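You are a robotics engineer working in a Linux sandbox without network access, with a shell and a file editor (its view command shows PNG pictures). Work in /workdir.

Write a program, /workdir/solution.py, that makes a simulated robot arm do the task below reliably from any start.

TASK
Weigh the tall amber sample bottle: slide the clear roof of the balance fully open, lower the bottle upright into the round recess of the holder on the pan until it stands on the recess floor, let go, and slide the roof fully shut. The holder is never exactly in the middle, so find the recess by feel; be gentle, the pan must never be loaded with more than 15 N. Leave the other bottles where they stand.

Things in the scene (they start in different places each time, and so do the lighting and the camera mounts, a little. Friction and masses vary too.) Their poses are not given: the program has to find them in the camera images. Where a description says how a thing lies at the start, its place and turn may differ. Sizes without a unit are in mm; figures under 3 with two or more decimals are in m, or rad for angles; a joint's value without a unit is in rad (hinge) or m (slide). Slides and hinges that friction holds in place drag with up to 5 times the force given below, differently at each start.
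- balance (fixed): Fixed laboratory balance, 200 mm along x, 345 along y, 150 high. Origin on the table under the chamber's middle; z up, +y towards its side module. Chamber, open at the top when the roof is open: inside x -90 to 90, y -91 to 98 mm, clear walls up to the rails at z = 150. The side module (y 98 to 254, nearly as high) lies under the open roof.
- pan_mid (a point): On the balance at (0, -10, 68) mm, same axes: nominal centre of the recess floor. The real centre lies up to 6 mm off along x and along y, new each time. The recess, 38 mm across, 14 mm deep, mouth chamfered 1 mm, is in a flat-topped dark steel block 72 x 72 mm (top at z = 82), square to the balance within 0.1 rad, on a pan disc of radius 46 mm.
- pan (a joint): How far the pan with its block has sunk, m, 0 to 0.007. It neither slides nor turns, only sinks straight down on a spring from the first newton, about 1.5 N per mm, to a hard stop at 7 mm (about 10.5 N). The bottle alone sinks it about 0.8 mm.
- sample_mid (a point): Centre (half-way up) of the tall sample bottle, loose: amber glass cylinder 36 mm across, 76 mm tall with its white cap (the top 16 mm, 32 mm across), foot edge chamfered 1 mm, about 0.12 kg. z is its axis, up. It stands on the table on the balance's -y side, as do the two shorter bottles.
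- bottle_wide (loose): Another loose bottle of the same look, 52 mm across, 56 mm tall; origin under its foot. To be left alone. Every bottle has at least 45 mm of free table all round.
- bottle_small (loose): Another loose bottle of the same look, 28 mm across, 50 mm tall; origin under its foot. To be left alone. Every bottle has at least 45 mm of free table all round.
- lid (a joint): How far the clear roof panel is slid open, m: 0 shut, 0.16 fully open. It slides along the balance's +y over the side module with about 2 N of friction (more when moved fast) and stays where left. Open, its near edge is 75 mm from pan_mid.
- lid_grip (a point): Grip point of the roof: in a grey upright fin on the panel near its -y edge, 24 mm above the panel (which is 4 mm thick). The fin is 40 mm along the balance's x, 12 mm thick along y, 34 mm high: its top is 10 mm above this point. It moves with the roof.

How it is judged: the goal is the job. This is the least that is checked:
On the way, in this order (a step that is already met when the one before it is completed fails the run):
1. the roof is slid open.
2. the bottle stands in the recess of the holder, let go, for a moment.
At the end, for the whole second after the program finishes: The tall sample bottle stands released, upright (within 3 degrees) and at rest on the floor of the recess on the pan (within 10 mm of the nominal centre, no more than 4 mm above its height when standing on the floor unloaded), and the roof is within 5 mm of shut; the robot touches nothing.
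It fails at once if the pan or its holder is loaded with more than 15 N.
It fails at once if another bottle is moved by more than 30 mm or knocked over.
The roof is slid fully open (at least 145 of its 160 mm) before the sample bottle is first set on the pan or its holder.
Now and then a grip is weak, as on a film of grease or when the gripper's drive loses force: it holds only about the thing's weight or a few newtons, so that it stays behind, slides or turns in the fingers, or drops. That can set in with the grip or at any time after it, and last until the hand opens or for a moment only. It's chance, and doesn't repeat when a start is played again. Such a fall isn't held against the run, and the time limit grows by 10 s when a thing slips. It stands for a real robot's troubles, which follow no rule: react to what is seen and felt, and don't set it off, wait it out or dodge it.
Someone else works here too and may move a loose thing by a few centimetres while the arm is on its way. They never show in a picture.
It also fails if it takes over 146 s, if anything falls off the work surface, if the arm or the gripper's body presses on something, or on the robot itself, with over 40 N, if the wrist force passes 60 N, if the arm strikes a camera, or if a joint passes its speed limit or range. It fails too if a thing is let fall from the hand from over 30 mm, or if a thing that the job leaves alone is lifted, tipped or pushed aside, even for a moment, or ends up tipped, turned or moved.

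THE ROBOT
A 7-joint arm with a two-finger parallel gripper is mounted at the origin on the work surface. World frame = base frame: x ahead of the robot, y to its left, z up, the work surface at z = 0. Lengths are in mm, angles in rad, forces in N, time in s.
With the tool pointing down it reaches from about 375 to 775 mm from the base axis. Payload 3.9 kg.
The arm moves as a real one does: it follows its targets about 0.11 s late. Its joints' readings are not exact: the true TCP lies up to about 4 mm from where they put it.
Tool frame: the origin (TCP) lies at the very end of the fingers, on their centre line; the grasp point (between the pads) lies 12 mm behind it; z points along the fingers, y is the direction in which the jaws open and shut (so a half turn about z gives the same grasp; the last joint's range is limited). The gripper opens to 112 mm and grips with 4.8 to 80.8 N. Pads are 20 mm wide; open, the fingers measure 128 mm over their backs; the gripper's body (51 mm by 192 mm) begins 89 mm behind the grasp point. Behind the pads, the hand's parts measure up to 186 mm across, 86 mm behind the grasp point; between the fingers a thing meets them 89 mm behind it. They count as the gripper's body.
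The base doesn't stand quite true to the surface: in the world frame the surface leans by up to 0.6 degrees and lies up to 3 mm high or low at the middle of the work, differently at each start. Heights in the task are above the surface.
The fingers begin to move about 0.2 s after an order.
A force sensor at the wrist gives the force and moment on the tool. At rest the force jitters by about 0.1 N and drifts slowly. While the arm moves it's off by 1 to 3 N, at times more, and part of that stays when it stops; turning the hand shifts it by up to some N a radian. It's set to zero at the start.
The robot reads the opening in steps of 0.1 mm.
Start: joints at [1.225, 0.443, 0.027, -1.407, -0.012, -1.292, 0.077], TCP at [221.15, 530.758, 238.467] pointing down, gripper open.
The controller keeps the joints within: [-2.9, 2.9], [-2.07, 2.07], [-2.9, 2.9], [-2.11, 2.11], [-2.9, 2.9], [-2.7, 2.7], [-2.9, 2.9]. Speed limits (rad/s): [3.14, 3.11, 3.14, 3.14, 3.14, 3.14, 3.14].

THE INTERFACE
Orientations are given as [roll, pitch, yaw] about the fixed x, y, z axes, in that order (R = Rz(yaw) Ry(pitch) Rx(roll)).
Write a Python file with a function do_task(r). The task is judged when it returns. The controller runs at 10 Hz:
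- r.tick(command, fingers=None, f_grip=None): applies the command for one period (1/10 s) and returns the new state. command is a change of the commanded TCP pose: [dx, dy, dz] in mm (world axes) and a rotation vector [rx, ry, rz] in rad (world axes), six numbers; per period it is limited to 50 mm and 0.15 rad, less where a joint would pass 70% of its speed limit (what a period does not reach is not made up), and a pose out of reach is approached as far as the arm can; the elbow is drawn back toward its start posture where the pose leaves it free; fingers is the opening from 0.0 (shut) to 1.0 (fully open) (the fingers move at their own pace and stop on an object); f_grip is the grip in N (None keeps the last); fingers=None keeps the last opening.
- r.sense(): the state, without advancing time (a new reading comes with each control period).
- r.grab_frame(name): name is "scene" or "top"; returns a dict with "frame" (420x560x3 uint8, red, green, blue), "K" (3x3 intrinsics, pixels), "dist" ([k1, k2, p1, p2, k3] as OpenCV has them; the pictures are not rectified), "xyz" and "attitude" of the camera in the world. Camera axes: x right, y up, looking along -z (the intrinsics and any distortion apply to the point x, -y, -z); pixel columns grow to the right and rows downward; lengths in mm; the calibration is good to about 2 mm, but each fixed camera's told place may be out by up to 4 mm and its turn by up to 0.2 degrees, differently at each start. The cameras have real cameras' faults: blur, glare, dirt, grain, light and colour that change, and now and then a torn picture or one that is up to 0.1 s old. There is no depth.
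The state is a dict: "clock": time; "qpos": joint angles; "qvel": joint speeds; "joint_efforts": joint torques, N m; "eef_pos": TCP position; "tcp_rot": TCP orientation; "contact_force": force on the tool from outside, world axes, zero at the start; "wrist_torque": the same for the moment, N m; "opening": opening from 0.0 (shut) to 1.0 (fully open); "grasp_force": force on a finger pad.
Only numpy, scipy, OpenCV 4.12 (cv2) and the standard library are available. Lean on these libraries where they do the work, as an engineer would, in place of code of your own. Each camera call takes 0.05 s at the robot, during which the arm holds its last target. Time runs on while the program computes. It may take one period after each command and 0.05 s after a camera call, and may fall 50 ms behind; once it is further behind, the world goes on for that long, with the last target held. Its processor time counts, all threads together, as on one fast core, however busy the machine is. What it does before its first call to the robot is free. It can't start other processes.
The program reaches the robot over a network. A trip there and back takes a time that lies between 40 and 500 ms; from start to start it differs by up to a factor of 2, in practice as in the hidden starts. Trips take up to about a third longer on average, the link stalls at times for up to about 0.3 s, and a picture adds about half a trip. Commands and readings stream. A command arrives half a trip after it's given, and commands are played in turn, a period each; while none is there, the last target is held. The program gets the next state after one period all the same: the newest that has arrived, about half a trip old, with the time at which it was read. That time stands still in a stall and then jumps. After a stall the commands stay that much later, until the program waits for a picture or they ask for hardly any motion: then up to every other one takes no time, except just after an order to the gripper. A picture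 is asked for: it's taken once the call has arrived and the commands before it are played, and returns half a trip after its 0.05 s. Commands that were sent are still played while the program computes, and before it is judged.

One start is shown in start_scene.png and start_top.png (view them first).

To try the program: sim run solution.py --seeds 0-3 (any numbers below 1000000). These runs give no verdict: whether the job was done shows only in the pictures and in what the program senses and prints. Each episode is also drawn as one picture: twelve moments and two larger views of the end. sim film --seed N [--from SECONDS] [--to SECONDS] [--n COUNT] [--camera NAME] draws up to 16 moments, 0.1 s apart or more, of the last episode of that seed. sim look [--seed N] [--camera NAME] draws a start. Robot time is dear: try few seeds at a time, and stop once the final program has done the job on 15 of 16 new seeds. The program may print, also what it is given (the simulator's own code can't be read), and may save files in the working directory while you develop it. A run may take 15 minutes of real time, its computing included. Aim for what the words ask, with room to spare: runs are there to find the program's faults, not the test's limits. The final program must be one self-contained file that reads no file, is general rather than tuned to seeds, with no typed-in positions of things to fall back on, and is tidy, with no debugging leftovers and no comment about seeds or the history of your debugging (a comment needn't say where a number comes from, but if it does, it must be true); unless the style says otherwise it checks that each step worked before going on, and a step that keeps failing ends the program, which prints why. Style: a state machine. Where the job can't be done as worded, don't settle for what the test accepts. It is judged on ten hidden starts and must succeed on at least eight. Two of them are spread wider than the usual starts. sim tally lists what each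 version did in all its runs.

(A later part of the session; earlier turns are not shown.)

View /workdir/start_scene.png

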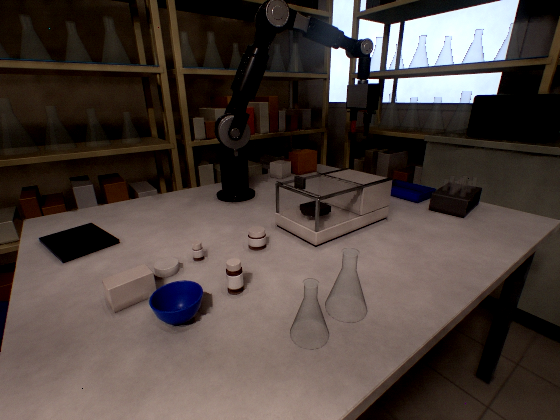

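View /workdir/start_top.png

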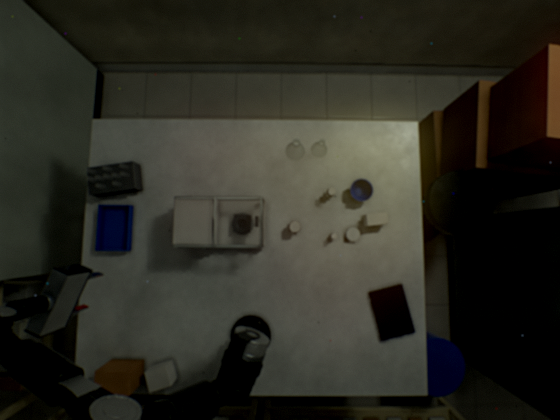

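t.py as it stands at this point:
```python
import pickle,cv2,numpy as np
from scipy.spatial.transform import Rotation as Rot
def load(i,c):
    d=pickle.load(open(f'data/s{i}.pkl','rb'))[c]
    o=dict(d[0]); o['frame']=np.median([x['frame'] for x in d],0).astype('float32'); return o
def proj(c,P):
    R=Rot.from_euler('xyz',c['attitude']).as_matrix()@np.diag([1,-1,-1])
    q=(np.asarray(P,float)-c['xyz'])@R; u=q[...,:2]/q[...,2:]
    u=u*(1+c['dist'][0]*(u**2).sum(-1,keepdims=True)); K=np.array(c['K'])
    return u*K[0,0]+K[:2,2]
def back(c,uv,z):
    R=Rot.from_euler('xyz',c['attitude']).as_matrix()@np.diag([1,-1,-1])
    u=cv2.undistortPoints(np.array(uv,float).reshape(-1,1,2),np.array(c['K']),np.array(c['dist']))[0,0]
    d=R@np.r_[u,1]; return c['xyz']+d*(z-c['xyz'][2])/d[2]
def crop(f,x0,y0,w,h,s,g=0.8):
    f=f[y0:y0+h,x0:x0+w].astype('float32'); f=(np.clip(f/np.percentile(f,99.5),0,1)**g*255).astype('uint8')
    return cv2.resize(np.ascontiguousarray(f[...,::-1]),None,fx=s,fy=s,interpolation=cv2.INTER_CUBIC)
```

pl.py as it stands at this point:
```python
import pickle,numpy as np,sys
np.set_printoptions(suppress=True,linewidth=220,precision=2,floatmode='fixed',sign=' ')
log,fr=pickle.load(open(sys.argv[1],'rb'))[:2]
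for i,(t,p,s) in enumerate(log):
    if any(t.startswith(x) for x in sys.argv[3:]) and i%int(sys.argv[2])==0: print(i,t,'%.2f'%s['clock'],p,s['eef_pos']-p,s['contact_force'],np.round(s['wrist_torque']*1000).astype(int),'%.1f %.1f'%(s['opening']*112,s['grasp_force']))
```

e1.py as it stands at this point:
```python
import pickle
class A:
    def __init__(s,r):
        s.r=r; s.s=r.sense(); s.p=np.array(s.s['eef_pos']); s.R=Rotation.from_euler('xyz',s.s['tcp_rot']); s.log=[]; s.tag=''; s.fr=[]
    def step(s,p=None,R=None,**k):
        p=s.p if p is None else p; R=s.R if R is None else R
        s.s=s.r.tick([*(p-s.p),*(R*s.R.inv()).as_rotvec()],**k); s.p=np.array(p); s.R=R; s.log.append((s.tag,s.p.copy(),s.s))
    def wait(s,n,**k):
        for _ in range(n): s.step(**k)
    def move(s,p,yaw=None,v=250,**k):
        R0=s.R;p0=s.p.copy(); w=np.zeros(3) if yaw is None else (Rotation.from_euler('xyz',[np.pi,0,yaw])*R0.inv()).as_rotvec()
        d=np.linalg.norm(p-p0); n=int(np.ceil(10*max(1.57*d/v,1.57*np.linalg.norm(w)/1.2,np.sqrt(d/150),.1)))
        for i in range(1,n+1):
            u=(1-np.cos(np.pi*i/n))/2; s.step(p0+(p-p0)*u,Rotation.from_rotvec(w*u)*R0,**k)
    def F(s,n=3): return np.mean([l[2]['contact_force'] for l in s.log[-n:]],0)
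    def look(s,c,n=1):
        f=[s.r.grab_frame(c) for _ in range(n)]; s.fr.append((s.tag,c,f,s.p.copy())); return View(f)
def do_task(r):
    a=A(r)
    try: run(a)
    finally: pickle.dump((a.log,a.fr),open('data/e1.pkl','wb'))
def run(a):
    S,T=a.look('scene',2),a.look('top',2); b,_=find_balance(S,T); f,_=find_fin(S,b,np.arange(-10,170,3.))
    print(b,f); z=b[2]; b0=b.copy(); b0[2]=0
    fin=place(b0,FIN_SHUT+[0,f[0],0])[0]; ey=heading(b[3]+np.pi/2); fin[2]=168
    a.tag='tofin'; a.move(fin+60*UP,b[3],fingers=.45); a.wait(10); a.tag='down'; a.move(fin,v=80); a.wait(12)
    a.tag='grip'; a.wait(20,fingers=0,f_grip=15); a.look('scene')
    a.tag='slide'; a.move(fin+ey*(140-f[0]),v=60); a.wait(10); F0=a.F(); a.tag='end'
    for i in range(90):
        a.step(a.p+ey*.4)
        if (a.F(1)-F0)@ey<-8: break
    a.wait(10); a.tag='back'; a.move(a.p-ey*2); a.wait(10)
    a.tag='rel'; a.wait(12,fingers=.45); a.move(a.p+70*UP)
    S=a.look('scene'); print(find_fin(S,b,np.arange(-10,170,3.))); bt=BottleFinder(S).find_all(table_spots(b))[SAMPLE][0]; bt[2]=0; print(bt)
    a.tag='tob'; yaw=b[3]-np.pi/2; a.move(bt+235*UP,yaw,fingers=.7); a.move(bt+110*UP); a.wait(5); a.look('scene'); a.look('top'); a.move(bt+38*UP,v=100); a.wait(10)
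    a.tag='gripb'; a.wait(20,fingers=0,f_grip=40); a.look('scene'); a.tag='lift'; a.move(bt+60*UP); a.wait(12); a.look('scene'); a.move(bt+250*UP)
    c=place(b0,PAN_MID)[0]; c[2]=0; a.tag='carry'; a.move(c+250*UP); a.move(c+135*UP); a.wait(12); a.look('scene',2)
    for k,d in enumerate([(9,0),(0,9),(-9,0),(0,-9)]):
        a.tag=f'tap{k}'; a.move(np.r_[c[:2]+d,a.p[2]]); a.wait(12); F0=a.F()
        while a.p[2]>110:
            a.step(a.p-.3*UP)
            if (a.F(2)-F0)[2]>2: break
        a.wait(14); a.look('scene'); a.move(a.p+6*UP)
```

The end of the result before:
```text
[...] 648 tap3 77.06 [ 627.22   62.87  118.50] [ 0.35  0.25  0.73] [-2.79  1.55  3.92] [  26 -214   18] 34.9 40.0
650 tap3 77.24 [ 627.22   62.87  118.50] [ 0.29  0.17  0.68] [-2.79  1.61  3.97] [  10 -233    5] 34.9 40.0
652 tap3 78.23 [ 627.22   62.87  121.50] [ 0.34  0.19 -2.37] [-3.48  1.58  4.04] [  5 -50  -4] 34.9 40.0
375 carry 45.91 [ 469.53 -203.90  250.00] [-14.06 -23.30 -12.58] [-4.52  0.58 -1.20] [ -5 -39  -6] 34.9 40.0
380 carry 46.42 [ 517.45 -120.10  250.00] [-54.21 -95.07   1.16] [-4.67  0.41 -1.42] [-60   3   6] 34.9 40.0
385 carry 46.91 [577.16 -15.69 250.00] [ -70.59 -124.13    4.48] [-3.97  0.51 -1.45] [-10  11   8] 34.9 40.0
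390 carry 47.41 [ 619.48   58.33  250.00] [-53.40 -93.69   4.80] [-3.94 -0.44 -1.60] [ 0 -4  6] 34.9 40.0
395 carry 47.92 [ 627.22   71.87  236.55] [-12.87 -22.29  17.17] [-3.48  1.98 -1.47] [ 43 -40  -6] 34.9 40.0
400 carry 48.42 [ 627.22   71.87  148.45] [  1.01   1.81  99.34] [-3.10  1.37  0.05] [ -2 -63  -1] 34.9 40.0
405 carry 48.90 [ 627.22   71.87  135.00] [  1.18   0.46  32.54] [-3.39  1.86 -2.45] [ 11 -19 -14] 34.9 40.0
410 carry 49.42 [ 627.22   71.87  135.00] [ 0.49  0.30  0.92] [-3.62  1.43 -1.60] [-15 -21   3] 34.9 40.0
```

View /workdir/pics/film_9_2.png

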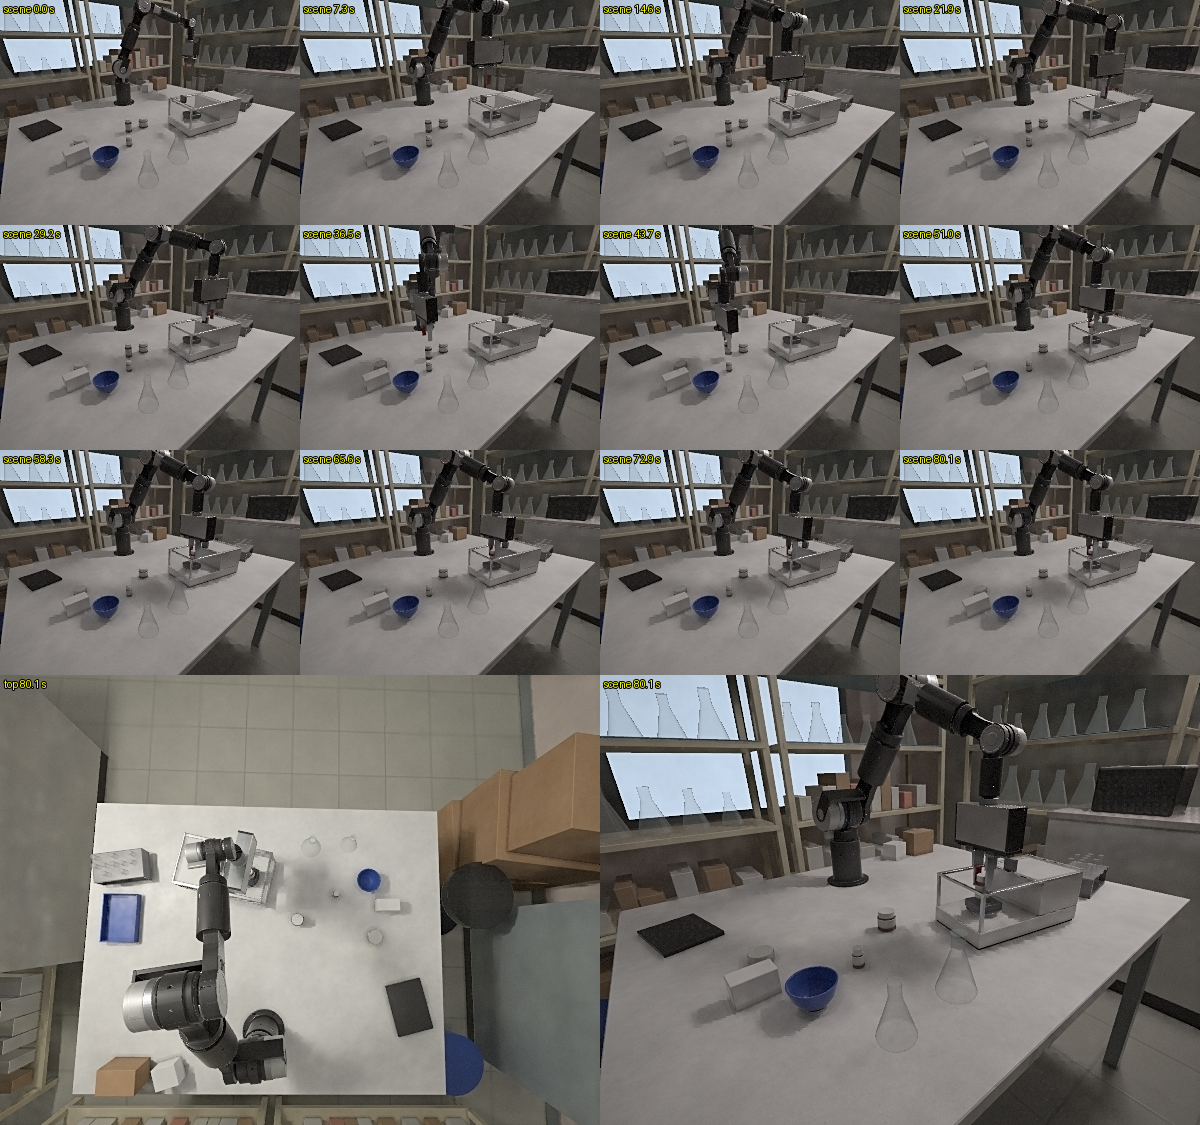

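```bash
cd /workdir; cat > q.py <<'E'
from t import *
np.set_printoptions(suppress=True,linewidth=220,precision=3,floatmode='fixed',sign=' ')
log,fr=pickle.load(open('data/e1.pkl','rb'))
for i in [80,90,102,104,106,108,110,120,140,200,226,246,248,252,470,498]:
    t,p,s=log[i]; print(i,t,Rot.from_euler('xyz',s['tcp_rot']).as_matrix()[:,2],s['tcp_rot'][2].round(3),s['qpos'],s['joint_efforts'].round(1))
ims=[]
for t,c,f,p in fr[2:]:
    u=proj(f[0],p).astype(int); print(t,c)
    ims.append(crop(f[0]['frame'],u[0]-35,u[1]-45,70,80,6))
ims+=[ims[0]*0]*(12-len(ims))
cv2.imwrite('pics/z.png',np.vstack([np.hstack(ims[k:k+4]) for k in (0,4,8)]))
E
python3 q.py
```

View /workdir/pics/z.png

```text
80 grip [ 0.001 -0.000 -1.000] -0.191 [ 0.091  0.585 -0.015 -1.372  0.009 -1.184  0.266] [-10.000 -54.300   3.700   6.700  -2.600   1.400   0.500]
90 grip [ 0.002  0.002 -1.000] -0.19 [ 0.080  0.581  0.005 -1.376 -0.001 -1.183  0.275] [-13.200 -54.200   1.000   5.900  -4.400   1.000   0.300]
102 slide [ 0.001 -0.000 -1.000] -0.191 [ 0.071  0.578  0.020 -1.379 -0.012 -1.183  0.284] [-10.200 -53.200   2.700   7.100  -3.900   0.700   0.300]
104 slide [ 0.001 -0.002 -1.000] -0.194 [ 0.071  0.578  0.021 -1.379 -0.014 -1.183  0.289] [ -0.900 -49.800   4.100  10.200  -3.200   0.500   0.400]
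106 slide [ 0.001 -0.004 -1.000] -0.2 [ 0.072  0.578  0.023 -1.380 -0.019 -1.184  0.298] [ 13.500 -42.900   6.300  16.400  -1.800   0.200   0.500]
108 slide [ 0.002 -0.007 -1.000] -0.202 [ 0.077  0.578  0.026 -1.379 -0.023 -1.184  0.310] [ 15.600 -33.900   7.400  22.600  -1.000  -0.700   0.500]
110 slide [ 0.004 -0.006 -1.000] -0.203 [ 0.087  0.580  0.030 -1.375 -0.025 -1.184  0.324] [ 15.100 -31.800   7.000  25.100  -1.400  -1.700   0.400]
120 slide [ 0.003 -0.006 -1.000] -0.203 [ 0.158  0.608  0.051 -1.324 -0.039 -1.208  0.416] [ 15.100 -32.100   7.200  25.100  -1.300  -1.200   0.400]
140 slide [ 0.003 -0.006 -1.000] -0.202 [ 0.232  0.651  0.076 -1.246 -0.055 -1.246  0.512] [ 13.500 -33.400   7.000  24.600  -1.500  -0.700   0.400]
200 end [ 0.003 -0.006 -1.000] -0.202 [ 0.255  0.668  0.085 -1.213 -0.062 -1.261  0.543] [ 13.800 -33.500   7.000  24.700  -1.600  -0.500   0.400]
226 end [-0.002 -0.016 -1.000] -0.206 [ 0.263  0.676  0.085 -1.200 -0.071 -1.275  0.556] [ 21.200 -33.000  11.100  27.200   1.300   1.900   0.500]
246 rel [ 0.000 -0.013 -1.000] -0.204 [ 0.263  0.676  0.087 -1.199 -0.070 -1.273  0.556] [ 10.500 -39.000   5.000  18.600   1.300   1.300  -0.500]
248 rel [ 0.005 -0.003 -1.000] -0.195 [ 0.270  0.676  0.090 -1.194 -0.064 -1.271  0.554] [  9.100 -22.600   4.000  18.800   1.200   1.300  -0.500]
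252 rel [ 0.002 -0.001 -1.000] -0.191 [ 0.275  0.682  0.090 -1.191 -0.061 -1.270  0.554] [  9.300 -26.200   4.200  18.900   1.100   1.300  -0.500]
470 tap0 [-0.000 -0.001 -1.000] -1.762 [ 0.138  0.659  0.060 -1.355 -0.042 -1.129  1.965] [  9.400 -25.300  -8.000   6.900   1.100   1.300  -0.500]
498 tap0 [-0.000 -0.001 -1.000] -1.762 [ 0.140  0.666  0.057 -1.361 -0.040 -1.116  1.964] [  9.000 -22.100  -8.200   4.900   1.200   1.200  -0.500]
grip scene
rel scene
tob scene
tob top
gripb scene
lift scene
carry scene
tap0 scene
tap1 scene
tap2 scene
tap3 scene
```

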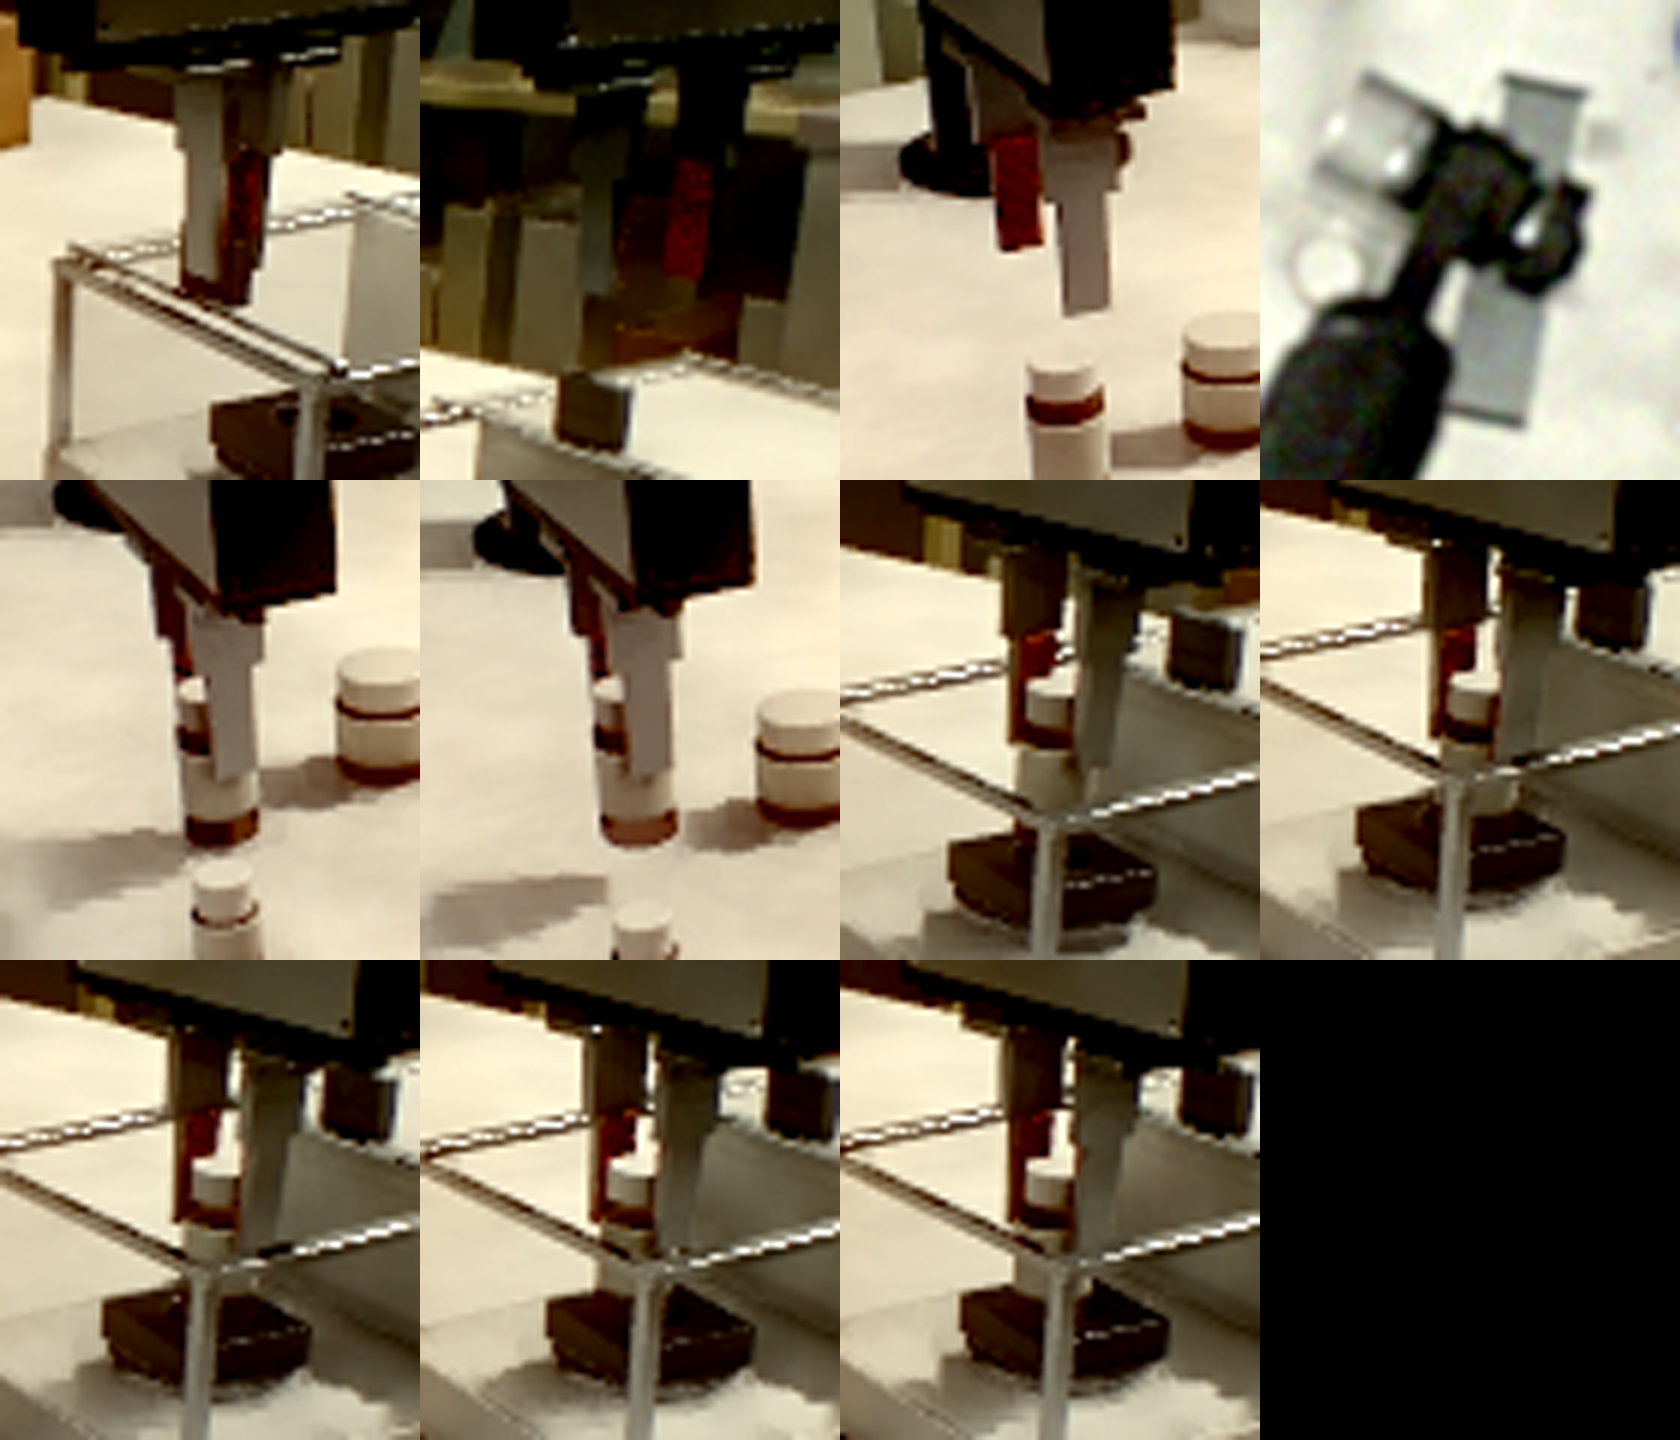

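```bash
cd /workdir; python3 - <<'E'
s=open('e1.py').read()
i=s.index("    for k,d in enumerate([(9,0)")
s=s[:i]+'''    a.tag='touch'; a.move(np.r_[c[:2]+[6,-6],128]); a.wait(10); F0=a.F(5)
    while a.p[2]>110:
        a.step(a.p-.3*UP)
        if (a.F(2)-F0)[2]>1: break
    a.wait(10); h=a.s['eef_pos'][2]+(a.F()-F0)[2]/1.5; a.move(np.r_[a.p[:2],h-.7-2.3]); a.wait(8)
    a.tag='spiral'; o=a.p.copy(); th=0; seen=[]
    for k in range(400):
        rr=3.5*th/2/np.pi; th+=.45/np.hypot(rr,.56); a.step(o+rr*heading(th))
        F=a.F(1)-F0; hh=a.s['eef_pos'][2]+F[2]/1.5-h; seen.append((hh,a.s['eef_pos']))
        if hh<-1.2 or np.hypot(*F[:2])>5: break
    a.tag='return'; p=seen[-1][1].copy(); p[2]=o[2]; a.step(p); a.wait(15)
    a.tag='seat'
    for k in range(70):
        F=a.F(1)-F0
        if F[2]>3 or np.hypot(*F[:2])>6: break
        a.step(a.p-.3*UP)
    a.wait(12); a.tag='free'; a.wait(12,fingers=.5); a.move(a.p+130*UP); a.look('scene',2)
'''
s=s.replace("a.move(fin+ey*(140-f[0]),v=60)","a.move(fin+ey*(155-f[0]),v=90)").replace("a.p+ey*.4","a.p+ey*.8").replace("a.move(a.p-ey*2); a.wait(10)","a.move(a.p-ey*((a.p-a.s['eef_pos'])@ey-3)); a.wait(10)")
s=s.replace("a.wait(5); a.look('scene'); a.look('top');","a.wait(5); bt=BottleFinder(a.look('scene')).find_all(table_spots(b))[SAMPLE][0]; print(bt); bt[2]=0; a.move(bt+110*UP);").replace('e1.pkl','e2.pkl')
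open('e2.py','w').write(s)
E
cat p_head.py p_vis.py e2.py > x.py; sim run x.py --seeds 2; python3 pl.py data/e2.pkl 3 end back rel touch spiral return seat free
```

```text
seed 2: ran (92.73 s, 0.94 s of it while the program computed)
  peaks (forces smoothed over 0.04 s; joint_speed as a share of its limit): {'wrist_N': 25.8, 'joint_speed': 0.18}; upsets: ['sample was moved 19 mm at 28.5 s']
  printed:
    [ 6.29119731e+02  8.16846635e+01  4.14795677e+00 -1.90800224e-01] [ 0.10864258 -4.42553711]
    (array([150.7143662 ,  -2.61552191]), np.float64(0.559736525449097))
    [ 455.80009664 -227.45756992    0.        ]
    [ 472.69221511 -236.20064503    4.14795677]
seed 2 drawn, picture: /workdir/pics/film_10_2.png
1 run
135 end 17.59 [ 645.32  165.53  168.00] [ -0.25 -10.48   1.70] [ -0.59  -8.01 -13.31] [-1275  -293  -174] 12.0 14.9
138 end 17.90 [ 645.77  167.89  168.00] [ -0.65 -12.75   1.71] [ -0.68  -8.03 -13.19] [-1284  -330  -181] 12.0 14.9
141 end 18.21 [ 646.23  170.25  168.00] [ -0.71 -13.02   1.71] [ -0.95  -7.60 -13.36] [-1261  -197  -161] 12.0 14.9
144 end 18.50 [ 646.68  172.60  168.00] [ -0.73 -13.24   1.70] [ -1.20  -7.35 -13.25] [-1283  -171  -184] 12.0 14.9
147 end 18.81 [ 647.14  174.96  168.00] [ -0.88 -14.17   1.74] [ -1.91 -10.20 -12.65] [-1770   -15  -155] 12.0 14.9
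150 end 18.97 [ 647.59  177.32  168.00] [ -1.35 -16.57   1.74] [ -2.71 -12.11 -12.32] [-2197   165  -132] 12.0 14.9
153 end 19.42 [ 647.89  178.89  168.00] [ -1.64 -18.21   1.76] [ -5.01 -17.63 -11.12] [-3318   624  -107] 12.0 15.0
156 end 19.71 [ 647.89  178.89  168.00] [ -1.69 -18.14   1.73] [ -6.38 -21.30 -10.67] [-4067   871   -99] 12.2 15.0
159 end 20.00 [ 647.89  178.89  168.00] [ -1.64 -18.16   1.73] [ -7.64 -24.16 -10.02] [-4740  1133  -108] 12.2 15.0
162 end 20.32 [ 647.89  178.89  168.00] [ -1.65 -18.21   1.74] [ -7.67 -24.03 -10.16] [-4718  1120  -109] 12.2 15.0
165 back 20.61 [ 645.44  166.16  168.00] [ 0.79 -5.45  1.68] [ -7.62 -24.10 -10.20] [-4723  1127   -98] 12.2 15.0
168 back 20.91 [ 645.01  163.97  168.00] [ 1.21 -3.21  1.74] [ -7.71 -24.13 -10.21] [-4740  1132  -109] 12.2 15.0
171 back 21.22 [ 645.01  163.97  168.00] [ 1.23 -3.33  1.55] [-3.95 -5.27  2.76] [-827  235 -283] 12.2 15.1
174 back 21.52 [ 645.01  163.97  168.00] [ 1.22 -3.22  1.56] [-2.67 -6.88  3.74] [-1147    -5  -321] 12.2 15.1
177 rel 21.82 [ 645.01  163.97  168.00] [ 1.24 -3.26  1.56] [-2.56 -6.73  3.76] [-1177    -9  -312] 12.2 15.1
180 rel 22.12 [ 645.01  163.97  168.00] [ 1.24 -3.28  1.56] [-2.56 -6.83  3.76] [-1160     2  -326] 12.2 15.1
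183 rel 22.41 [ 645.01  163.97  168.00] [ 1.24 -3.27  1.54] [-2.62 -6.93  3.75] [-1149     0  -317] 12.2 15.1
186 rel 22.69 [ 645.01  163.97  168.00] [ 0.33  0.35  0.59] [-2.25 -1.32 -0.20] [ 29  -4 -32] 42.0 0.0
189 rel 23.01 [ 645.01  163.97  171.47] [ 0.10  0.73 -2.97] [-2.36 -1.23  0.00] [ 19  -8 -24] 50.3 0.0
192 rel 23.30 [ 645.01  163.97  210.79] [  0.02   0.78 -42.36] [-2.25 -1.25  0.11] [ 18 -13 -32] 50.3 0.0
195 rel 23.62 [ 645.01  163.97  238.00] [ -0.75  -0.08 -66.57] [-2.16 -1.20 -0.48] [  4   9 -23] 50.3 0.0
357 touch 44.95 [ 631.72   67.37  129.75] [-4.29  4.75  5.86] [-3.66  1.34 -1.34] [ -8 -11  -4] 34.9 40.0
360 touch 45.22 [ 633.22   65.87  128.00] [-5.78  6.26  7.62] [-3.74  1.40 -1.42] [ -7 -13 -11] 34.9 40.0
363 touch 45.54 [ 633.22   65.87  128.00] [-1.69  6.00  2.50] [-3.36  0.99 -1.72] [ 30 -33  -2] 34.9 40.0
366 touch 45.85 [ 633.22   65.87  128.00] [ 0.04  0.97  0.20] [-3.72  1.31 -1.57] [  1 -18  -8] 34.9 40.0
369 touch 46.16 [ 633.22   65.87  127.70] [ 0.11  0.22  0.65] [-3.57  1.13 -1.51] [ 11 -39   1] 34.9 40.0
372 touch 46.46 [ 633.22   65.87  126.80] [ 0.20 -0.39  1.72] [-3.55  1.17 -1.59] [ -3 -27 -12] 34.9 40.0
375 touch 46.75 [ 633.22   65.87  125.90] [ 0.60 -0.83  2.73] [-3.70  1.39 -1.64] [-23 -11   3] 34.9 40.0
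378 touch 47.06 [ 633.22   65.87  125.00] [ 1.11 -1.29  3.61] [-3.27  1.58 -1.15] [  2 -30   3] 34.9 40.0
381 touch 47.35 [ 633.22   65.87  124.10] [ 1.16 -0.30  2.99] [-3.69  1.12 -1.79] [ 11 -29   6] 34.9 40.0
384 touch 47.63 [ 633.22   65.87  123.20] [ 1.43  0.39  3.30] [-3.68  1.13 -1.58] [-30 -23   0] 34.9 40.0
387 touch 47.95 [ 633.22   65.87  122.30] [ 0.46  0.42  2.60] [-3.68  1.42 -1.67] [ -2 -10  -2] 34.9 40.0
390 touch 48.24 [ 633.22   65.87  121.40] [ 0.31  0.20  2.53] [-3.56  1.29 -1.63] [-17 -15 -22] 34.9 40.0
393 touch 48.56 [ 633.22   65.87  120.50] [ 0.20  0.37  2.40] [-3.46  1.32 -1.46] [ -4 -19  -6] 34.9 40.0
396 touch 48.86 [ 633.22   65.87  119.60] [ 0.29  0.24  2.53] [-3.70  1.37 -0.52] [ 32 -12  -6] 34.9 40.0
399 touch 49.16 [ 633.22   65.87  119.30] [ 0.36  0.27  2.03] [-3.61  1.58  0.54] [-21 -23  -2] 34.9 40.0
402 touch 49.46 [ 633.22   65.87  119.30] [ 0.35  0.28  1.11] [-3.58  1.48  1.73] [  4 -21 -12] 34.9 40.0
405 touch 49.76 [ 633.22   65.87  119.30] [ 0.35  0.29  0.80] [-3.45  1.62  2.40] [  3 -46   2] 34.9 40.0
408 touch 50.06 [ 633.22   65.87  119.78] [ 0.33  0.32  0.22] [-3.23  1.61  2.35] [  16 -121    9] 34.9 40.0
411 touch 50.34 [ 633.22   65.87  119.78] [ 0.28  0.29  0.16] [-3.00  1.58  2.54] [  20 -185   -5] 34.9 40.0
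414 touch 50.65 [ 633.22   65.87  119.78] [ 0.27  0.27  0.16] [-2.98  1.44  2.55] [  -4 -199   -5] 34.9 40.0
417 spiral 50.96 [ 633.22   65.87  119.78] [ 0.22  0.25  0.17] [-2.91  1.50  2.46] [   3 -218  -14] 34.9 40.0
420 spiral 51.26 [ 632.54   66.67  119.78] [ 0.87 -0.55  0.17] [-2.93  1.56  2.47] [ -21 -209   -3] 34.9 40.0
423 spiral 51.56 [ 631.62   65.85  119.78] [ 1.80  0.30  0.21] [-2.95  1.09  2.56] [-119 -192   -7] 34.9 40.0
426 spiral 51.86 [ 631.67   64.57  119.78] [ 1.42  2.20  0.18] [-3.50  0.84  2.41] [-177 -107  -11] 34.9 40.0
429 spiral 52.12 [ 632.54   63.61  119.78] [-0.85  3.08 -0.69] [-2.33  1.45  4.07] [   7 -302   -7] 34.9 40.0
432 spiral 52.44 [ 633.81   63.28  119.78] [-3.01  3.02 -0.63] [-3.73  1.68  3.62] [ 18 -56   2] 34.9 40.0
435 spiral 52.73 [ 635.09   63.61  119.78] [-4.17  2.46 -0.21] [-3.80  1.97  3.26] [158 -30  -9] 34.9 40.0
438 spiral 53.05 [ 636.08   64.49  119.78] [-2.77 -0.90  1.22] [-3.80  1.05  0.49] [-8 76 -9] 34.9 40.0
441 spiral 53.36 [ 636.62   65.70  119.78] [-0.15 -2.12  3.13] [-3.76  1.37 -1.42] [ -7 -42 -12] 34.9 40.0
444 spiral 53.65 [ 636.65   67.03  119.78] [-0.11 -3.48  1.33] [-3.93  1.98  0.54] [ 39  39 -18] 34.9 40.0
447 spiral 53.96 [ 636.18   68.27  119.78] [ 0.93 -4.27  0.85] [-4.03  1.09  1.52] [-134   24   -1] 34.9 40.0
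450 spiral 54.25 [ 635.31   69.28  119.78] [ 1.85 -4.19  0.75] [-3.75  0.81  1.46] [-144  -57  -10] 34.9 40.0
453 spiral 54.55 [ 634.16   69.95  119.78] [ 2.67 -1.77  0.72] [-3.78  0.75  1.68] [-157  -48  -16] 34.9 40.0
456 spiral 54.86 [ 632.85   70.22  119.78] [ 3.75 -0.48  0.71] [-3.06  0.99  2.30] [ -97 -209   -3] 34.9 40.0
459 spiral 55.14 [ 631.52   70.07  119.78] [ 2.53  0.25 -1.31] [-3.00  0.51  5.15] [-146 -370  -12] 34.9 40.0
462 spiral 55.45 [ 630.29   69.54  119.78] [ 2.50  1.41 -0.19] [-2.85  1.13  3.00] [ -99 -288  -12] 34.9 40.0
465 spiral 55.74 [ 629.27   68.68  119.78] [ 2.36  2.70  0.32] [-3.23  1.05  2.29] [-125 -204   -5] 34.9 40.0
468 spiral 56.06 [ 628.52   67.57  119.78] [ 1.81  2.72  0.50] [-3.50  1.71  1.89] [  81 -135   14] 34.9 40.0
471 spiral 56.33 [ 628.09   66.30  119.78] [ 1.41  3.15  0.61] [-3.19  1.57  1.78] [  38 -161   -1] 34.9 40.0
474 spiral 56.65 [ 628.00   64.96  119.78] [ 0.60  4.02  0.65] [-3.11  1.76  1.88] [  -5 -185   -8] 34.9 40.0
477 spiral 56.92 [ 628.26   63.65  119.78] [-0.16  5.09  0.64] [-3.01  1.65  1.58] [  11 -171   -1] 34.9 40.0
480 spiral 57.25 [ 628.83   62.43  119.78] [-0.87  3.63  0.56] [-3.69  1.72  1.92] [101 -12   1] 34.9 40.0
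483 spiral 57.54 [ 629.68   61.39  119.78] [-1.48  2.41  0.62] [-3.85  1.97  1.90] [ 91 -30   1] 34.9 40.0
486 spiral 57.86 [ 630.75   60.58  119.78] [-2.43  1.70  0.63] [-3.90  2.08  2.01] [112 -24   7] 34.9 40.0
489 spiral 58.14 [ 631.97   60.03  119.78] [-2.54  1.18  1.30] [-4.08  1.71  0.85] [  0  94 -11] 34.9 40.0
492 spiral 58.46 [ 633.29   59.78  119.78] [-1.40  0.60  2.72] [-3.54  1.26 -0.92] [  4 -23  -7] 34.9 40.0
495 spiral 58.75 [ 634.63   59.82  119.78] [-2.25 -0.25  1.21] [-4.08  1.71  1.11] [ 60  73 -12] 34.9 40.0
498 spiral 59.06 [ 635.93   60.14  119.78] [-2.44 -0.14  0.75] [-3.93  1.15  1.55] [-117   51   -8] 34.9 40.0
501 spiral 59.35 [ 637.14   60.74  119.78] [-2.32 -0.51  0.68] [-4.24  1.34  1.87] [-24 106 -11] 34.9 40.0
504 spiral 59.66 [ 638.19   61.57  119.78] [-2.01 -1.14  0.66] [-4.10  1.02  1.94] [-63 104  -1] 34.9 40.0
507 spiral 59.96 [ 639.05   62.61  119.78] [-1.65 -1.70  0.62] [-4.07  1.25  1.86] [-72 114 -32] 34.9 40.0
510 spiral 60.24 [ 639.69   63.79  119.78] [-1.27 -2.48  0.65] [-4.49  1.05  1.89] [-71 109 -15] 34.9 40.0
513 spiral 60.55 [ 640.08   65.08  119.78] [-0.69 -3.29  0.64] [-4.29  1.11  1.89] [-61  99   8] 34.9 40.0
516 spiral 60.82 [ 640.21   66.41  119.78] [-0.17 -4.37  0.64] [-4.18  1.00  1.90] [-90  99   7] 34.9 40.0
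519 spiral 61.15 [ 640.08   67.75  119.78] [ 0.55 -3.19  0.72] [-3.61  0.67  1.49] [-143  -19    2] 34.9 40.0
522 spiral 61.45 [ 639.71   69.04  119.78] [ 0.70 -2.12  0.63] [-3.54  0.51  1.76] [-154  -48  -16] 34.9 40.0
525 spiral 61.75 [ 639.09   70.24  119.78] [ 1.28 -2.27  0.67] [-3.62  0.66  1.74] [-170  -47    7] 34.9 40.0
528 spiral 62.06 [ 638.27   71.31  119.78] [ 1.95 -2.00  0.67] [-3.49  0.74  1.72] [-148  -58   -3] 34.9 40.0
531 spiral 62.35 [ 637.27   72.21  119.78] [ 2.78 -1.61  0.64] [-3.53  0.73  1.82] [-164  -55  -11] 34.9 40.0
534 spiral 62.66 [ 636.13   72.91  119.78] [ 2.03 -1.27 -0.53] [-3.01  0.95  3.52] [-106 -315  -10] 34.9 40.0
537 spiral 62.96 [ 634.88   73.41  119.78] [ 2.23 -0.76 -0.80] [-3.04  1.00  4.11] [-185 -253  -14] 34.9 40.0
540 spiral 63.22 [ 633.56   73.68  119.78] [ 2.72 -0.17  0.18] [-3.20  0.76  2.69] [-146 -192  -11] 34.9 40.0
543 spiral 63.53 [ 632.22   73.72  119.78] [ 2.83  1.23  0.39] [-2.76  1.11  2.22] [ -99 -165  -15] 34.9 40.0
546 spiral 63.85 [ 630.88   73.53  119.78] [ 2.83  0.73  0.61] [-2.95  1.41  1.95] [  -9 -187   11] 34.9 40.0
549 spiral 64.12 [ 629.60   73.11  119.78] [ 2.90  0.90  0.64] [-3.18  1.22  2.07] [ -26 -192    5] 34.9 40.0
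552 spiral 64.45 [ 628.41   72.50  119.78] [ 2.67  1.32  0.63] [-3.06  1.31  1.98] [ -16 -196   -7] 34.9 40.0
555 spiral 64.76 [ 627.33   71.69  119.78] [ 2.43  1.71  0.65] [-3.02  1.39  2.18] [  -7 -182   13] 34.9 40.0
558 spiral 65.05 [ 626.40   70.72  119.78] [ 2.19  2.20  0.65] [-3.11  1.32  1.82] [  23 -190   -7] 34.9 40.0
561 spiral 65.33 [ 625.63   69.61  119.78] [ 1.94  2.79  0.65] [-3.29  1.60  1.78] [  17 -179   -1] 34.9 40.0
564 spiral 65.66 [ 625.05   68.40  119.78] [ 1.43  3.54  0.66] [-3.25  1.59  1.73] [  24 -201   -6] 34.9 40.0
567 spiral 65.93 [ 624.67   67.10  119.78] [ 1.00  4.43  0.62] [-3.08  1.65  1.38] [  20 -212   12] 34.9 40.0
570 spiral 66.24 [ 624.50   65.77  119.78] [ 0.37  4.77  0.52] [-4.07  4.04  1.45] [ 650   60    0] 34.9 40.0
573 spiral 66.56 [ 624.53   64.42  119.78] [ 0.18  2.75  0.67] [-3.88  1.94  1.75] [ 82  26 -10] 34.9 40.0
576 spiral 66.85 [ 624.77   63.10  119.78] [-0.04  3.05  0.63] [-3.64  2.08  1.96] [108 -31   5] 34.9 40.0
579 spiral 67.16 [ 625.20   61.82  119.78] [-0.51  3.10  0.62] [-3.86  2.06  1.82] [116 -13  -3] 34.9 40.0
582 spiral 67.46 [ 625.82   60.63  119.78] [-0.98  2.73  0.62] [-3.79  1.97  1.53] [ 97 -22  -8] 34.9 40.0
585 spiral 67.76 [ 626.62   59.54  119.78] [-1.65  2.24  0.66] [-3.82  1.89  1.80] [ 88 -11  -6] 34.9 40.0
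588 spiral 68.03 [ 627.56   58.58  119.78] [-2.49  1.98  0.66] [-3.79  2.11  1.82] [93 -2 -4] 34.9 40.0
591 spiral 68.35 [ 628.63   57.77  119.78] [-1.13  1.69  2.17] [-3.77  1.31 -0.42] [ -9  37 -15] 34.9 40.0
594 spiral 68.62 [ 629.81   57.12  119.78] [-1.74  1.34  1.85] [-3.68  1.79  0.08] [48 -5 -6] 34.9 40.0
597 spiral 68.94 [ 631.07   56.64  119.78] [-2.14  0.28  0.96] [-3.70  1.82  1.41] [ 67  60 -10] 34.9 40.0
600 spiral 69.26 [ 632.39   56.35  119.78] [-2.35  0.70  0.70] [-4.15  1.25  1.60] [-34 114  -3] 34.9 40.0
603 spiral 69.53 [ 633.73   56.25  119.78] [-2.48  0.65  0.69] [-4.45  1.51  1.71] [  11  106   11] 34.9 40.0
606 spiral 69.85 [ 635.08   56.34  119.78] [-2.47  0.28  0.65] [-4.29  1.57  1.71] [  5 109  -2] 34.9 40.0
609 spiral 70.16 [ 636.40   56.61  119.78] [-2.48 -0.11  0.69] [-4.41  1.48  1.81] [-22  88  -4] 34.9 40.0
612 spiral 70.43 [ 637.67   57.06  119.78] [-2.51 -0.49  0.66] [-4.32  1.33  1.92] [-38  98 -23] 34.9 40.0
615 spiral 70.76 [ 638.86   57.68  119.78] [-2.27 -0.82  0.64] [-4.18  1.11  1.84] [-66  99  -2] 34.9 40.0
618 spiral 71.06 [ 639.96   58.46  119.78] [-2.11 -1.13  0.64] [-4.23  0.98  1.77] [-78 101  -1] 34.9 40.0
621 spiral 71.36 [ 640.95   59.38  119.78] [-1.88 -1.55  0.68] [-4.42  0.98  2.03] [-87  89   4] 34.9 40.0
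624 spiral 71.63 [ 641.80   60.42  119.78] [-1.71 -2.17  0.62] [-4.32  1.30  2.07] [-75 107  -8] 34.9 40.0
627 spiral 71.94 [ 642.51   61.57  119.78] [-1.34 -2.87  0.63] [-4.19  1.45  1.91] [-77 101   6] 34.9 40.0
630 spiral 72.26 [ 643.06   62.80  119.78] [-0.93 -3.65  0.66] [-4.25  1.19  2.19] [-77 116  17] 34.9 40.0
633 spiral 72.55 [ 643.45   64.09  119.78] [-0.50 -3.77  0.72] [-3.87  1.14  1.85] [-141   11   -4] 34.9 40.0
636 spiral 72.85 [ 643.67   65.42  119.78] [-0.34 -2.30  0.67] [-3.96  0.81  1.87] [-142    6  -21] 34.9 40.0
639 spiral 73.16 [ 643.71   66.76  119.78] [-0.12 -2.43  0.64] [-3.93  0.63  2.10] [-145   26   -1] 34.9 40.0
642 spiral 73.44 [ 643.58   68.11  119.78] [ 0.33 -2.53  0.69] [-3.66  0.78  2.05] [-160    6   -8] 34.9 40.0
645 spiral 73.75 [ 643.28   69.42  119.78] [ 0.65 -2.38  0.66] [-3.79  0.54  1.91] [-150  -24   -5] 34.9 40.0
648 spiral 74.05 [ 642.82   70.68  119.78] [ 1.01 -2.32  0.64] [-3.82  1.00  2.19] [-138   12    2] 34.9 40.0
651 spiral 74.33 [ 642.20   71.88  119.78] [ 1.54 -2.41  0.66] [-3.74  0.94  2.12] [-163  -49  -18] 34.9 40.0
654 spiral 74.65 [ 641.44   72.99  119.78] [ 2.15 -2.16  0.66] [-3.60  1.07  2.12] [-147  -38   -8] 34.9 40.0
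657 spiral 74.96 [ 640.54   74.00  119.78] [ 2.55 -1.83  0.42] [-3.23  1.15  2.51] [ -59 -192    7] 34.9 40.0
660 spiral 75.24 [ 639.53   74.89  119.78] [ 1.61 -1.83 -0.93] [-2.94  0.54  4.65] [-209 -235   -7] 34.9 40.0
663 spiral 75.53 [ 638.42   75.65  119.78] [ 2.07 -1.46 -0.35] [-3.59  0.34  3.49] [-173 -158  -14] 34.9 40.0
666 spiral 75.86 [ 637.22   76.27  119.78] [ 2.46 -0.73  0.38] [-3.20  0.81  2.36] [-131 -149   -6] 34.9 40.0
669 spiral 76.14 [ 635.96   76.74  119.78] [ 2.68  0.32  0.44] [-3.34  0.73  2.27] [-135 -159  -12] 34.9 40.0
672 spiral 76.46 [ 634.65   77.06  119.78] [ 2.80 -0.04  0.58] [-3.06  1.35  2.10] [   9 -177   10] 34.9 40.0
675 spiral 76.75 [ 633.31   77.21  119.78] [ 2.88 -0.21  0.63] [-3.05  1.20  1.94] [ -56 -185  -16] 34.9 40.0
678 spiral 77.06 [ 631.96   77.21  119.78] [ 2.93  0.14  0.63] [-3.04  1.28  2.06] [ -50 -194    6] 34.9 40.0
681 spiral 77.36 [ 630.62   77.05  119.78] [ 2.90  0.47  0.63] [-3.06  1.40  1.93] [ -44 -175  -14] 34.9 40.0
684 spiral 77.65 [ 629.31   76.73  119.78] [ 2.92  0.78  0.65] [-2.85  1.40  2.09] [ -26 -191    6] 34.9 40.0
687 spiral 77.96 [ 628.05   76.26  119.78] [ 2.81  1.08  0.66] [-3.01  1.53  1.82] [   0 -186    3] 34.9 40.0
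690 spiral 78.26 [ 626.85   75.65  119.78] [ 2.71  1.39  0.62] [-3.07  1.49  1.81] [   9 -207  -10] 34.9 40.0
693 spiral 78.56 [ 625.73   74.90  119.78] [ 2.54  1.63  0.64] [-3.00  1.21  1.75] [  22 -208   -2] 34.9 40.0
696 spiral 78.86 [ 624.70   74.03  119.78] [ 2.36  1.99  0.65] [-3.08  1.61  1.90] [  52 -193    4] 34.9 40.0
699 spiral 79.16 [ 623.78   73.05  119.78] [ 2.11  2.44  0.61] [-3.05  1.52  1.68] [  61 -180   -5] 34.9 40.0
702 spiral 79.46 [ 622.97   71.97  119.78] [ 1.87  3.01  0.60] [-3.07  1.85  1.38] [ 105 -158  -11] 34.9 40.0
705 return 79.75 [ 624.34   74.84  119.78] [-0.80 -0.57  0.13] [-3.07  1.21 -1.51] [-65 -87 -18] 34.9 40.0
708 return 80.05 [ 624.34   74.84  119.78] [-1.31 -0.82  0.60] [-2.92  0.95 -1.83] [-133 -181    0] 34.9 40.0
711 return 80.36 [ 624.34   74.84  119.78] [-0.87 -1.06  0.99] [-3.46  1.20 -1.56] [ -1 -29   5] 34.9 40.0
714 return 80.66 [ 624.34   74.84  119.78] [ 0.73 -0.83  2.45] [-3.50  1.43 -1.56] [-11  -9 -23] 34.9 40.0
717 return 80.93 [ 624.34   74.84  119.78] [ 0.48 -0.86  1.66] [-3.67  1.07 -1.21] [-60  31 -11] 34.9 40.0
720 seat 81.26 [ 624.34   74.84  119.48] [ 0.14 -0.92  0.91] [-3.86  1.11 -1.50] [-67  21   2] 34.9 40.0
723 seat 81.55 [ 624.34   74.84  118.58] [ 0.09 -0.66  1.76] [-3.81  1.01 -1.75] [-106   60   -5] 34.9 40.0
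726 seat 81.86 [ 624.34   74.84  117.68] [-0.05 -0.08  2.47] [-4.05 -0.23 -1.55] [-387  139   -9] 34.9 40.0
729 seat 82.12 [ 624.34   74.84  116.78] [-0.18 -0.09  2.85] [-4.06 -0.19 -1.34] [-340  124  -17] 34.9 40.0
732 seat 82.45 [ 624.34   74.84  115.88] [ 0.15 -0.01  3.09] [-5.31 -0.59 -1.37] [-462  413    3] 34.9 40.0
735 seat 82.76 [ 624.34   74.84  114.98] [ 0.69  0.06  3.19] [-6.75 -1.73 -0.81] [-775  798    0] 34.9 40.0
738 seat 83.06 [ 624.34   74.84  114.08] [ 0.47  0.04  2.67] [-6.52 -1.54 -0.83] [-734  708    9] 34.9 40.0
741 seat 83.36 [ 624.34   74.84  113.18] [ 0.33  0.08  2.52] [-6.28 -1.01 -1.10] [-699  663   -3] 34.9 40.0
744 seat 83.62 [ 624.34   74.84  112.28] [ 0.32  0.15  2.60] [-6.29 -1.24 -0.86] [-791  639   -2] 34.9 40.0
747 seat 83.95 [ 624.34   74.84  111.38] [ 0.19  0.53  2.50] [-6.31 -2.37 -0.83] [-1001   637   -10] 34.9 40.0
750 seat 84.25 [ 624.34   74.84  110.48] [ 0.19  0.56  2.47] [-6.29 -2.50 -0.73] [-1020   651   -10] 34.9 40.0
753 seat 84.56 [ 624.34   74.84  109.58] [ 0.18  0.54  2.41] [-6.46 -2.76 -0.61] [-1103   691   -10] 34.9 40.0
756 seat 84.85 [ 624.34   74.84  108.68] [ 0.16  0.56  2.44] [-6.40 -2.80 -0.94] [-1129   690    -4] 34.9 40.0
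759 seat 85.12 [ 624.34   74.84  107.78] [ 0.16  0.56  2.54] [-6.13 -3.04 -0.70] [-1172   683   -18] 34.9 40.0
762 seat 85.43 [ 624.34   74.84  106.88] [ 0.14  0.57  2.47] [-6.52 -3.26 -0.58] [-1216   687    -7] 34.9 40.0
765 seat 85.75 [ 624.34   74.84  105.98] [ 0.14  0.59  2.43] [-6.48 -3.39 -0.40] [-1270   713   -12] 34.9 40.0
768 seat 86.06 [ 624.34   74.84  105.08] [ 0.14  0.63  2.54] [-6.67 -3.78  0.71] [-1322   774   -21] 34.9 40.0
771 seat 86.34 [ 624.34   74.84  104.48] [ 0.13  0.63  2.43] [-6.77 -3.96  1.75] [-1389   817   -19] 34.9 40.0
774 seat 86.66 [ 624.34   74.84  104.48] [ 0.14  0.62  1.64] [-7.19 -4.60  2.80] [-1454   876    -1] 34.9 40.0
777 seat 86.96 [ 624.34   74.84  104.48] [ 0.14  0.63  1.12] [-7.24 -4.66  3.46] [-1494   922    -5] 34.9 40.0
780 seat 87.25 [ 624.34   74.84  104.48] [ 0.15  0.64  1.15] [-7.30 -4.60  3.51] [-1494   922   -11] 34.9 40.0
783 free 87.55 [ 624.34   74.84  104.48] [ 0.16  0.66  1.15] [-7.31 -4.62  3.59] [-1493   925   -15] 34.9 40.0
786 free 87.86 [ 624.34   74.84  104.48] [ 0.17  0.63  1.15] [-7.31 -4.60  3.58] [-1497   916     5] 34.9 40.0
789 free 88.16 [ 624.34   74.84  104.48] [ 0.16  0.62  1.15] [-7.31 -4.56  3.45] [-1482   927     5] 34.9 40.0
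792 free 88.44 [ 624.34   74.84  104.48] [ 1.76  2.21  1.13] [-3.71  1.36 -0.06] [ -8  -6 -22] 55.4 0.0
795 free 88.76 [ 624.34   74.84  107.66] [ 1.47  2.03 -2.80] [-3.47  1.46  0.28] [ -2 -44  -7] 56.0 0.0
798 free 89.05 [ 624.34   74.84  149.39] [  0.62   0.84 -44.42] [-3.82  1.45  0.18] [ -9 -30   3] 56.0 0.0
801 free 89.36 [ 624.34   74.84  207.68] [  -2.97    0.28 -102.99] [-3.82  1.84 -0.31] [ -2 -31   3] 56.0 0.0
804 free 89.65 [ 624.34   74.84  234.48] [ -2.11  -0.52 -90.87] [-3.75  1.19  0.33] [  4 -30   4] 56.0 0.0
```

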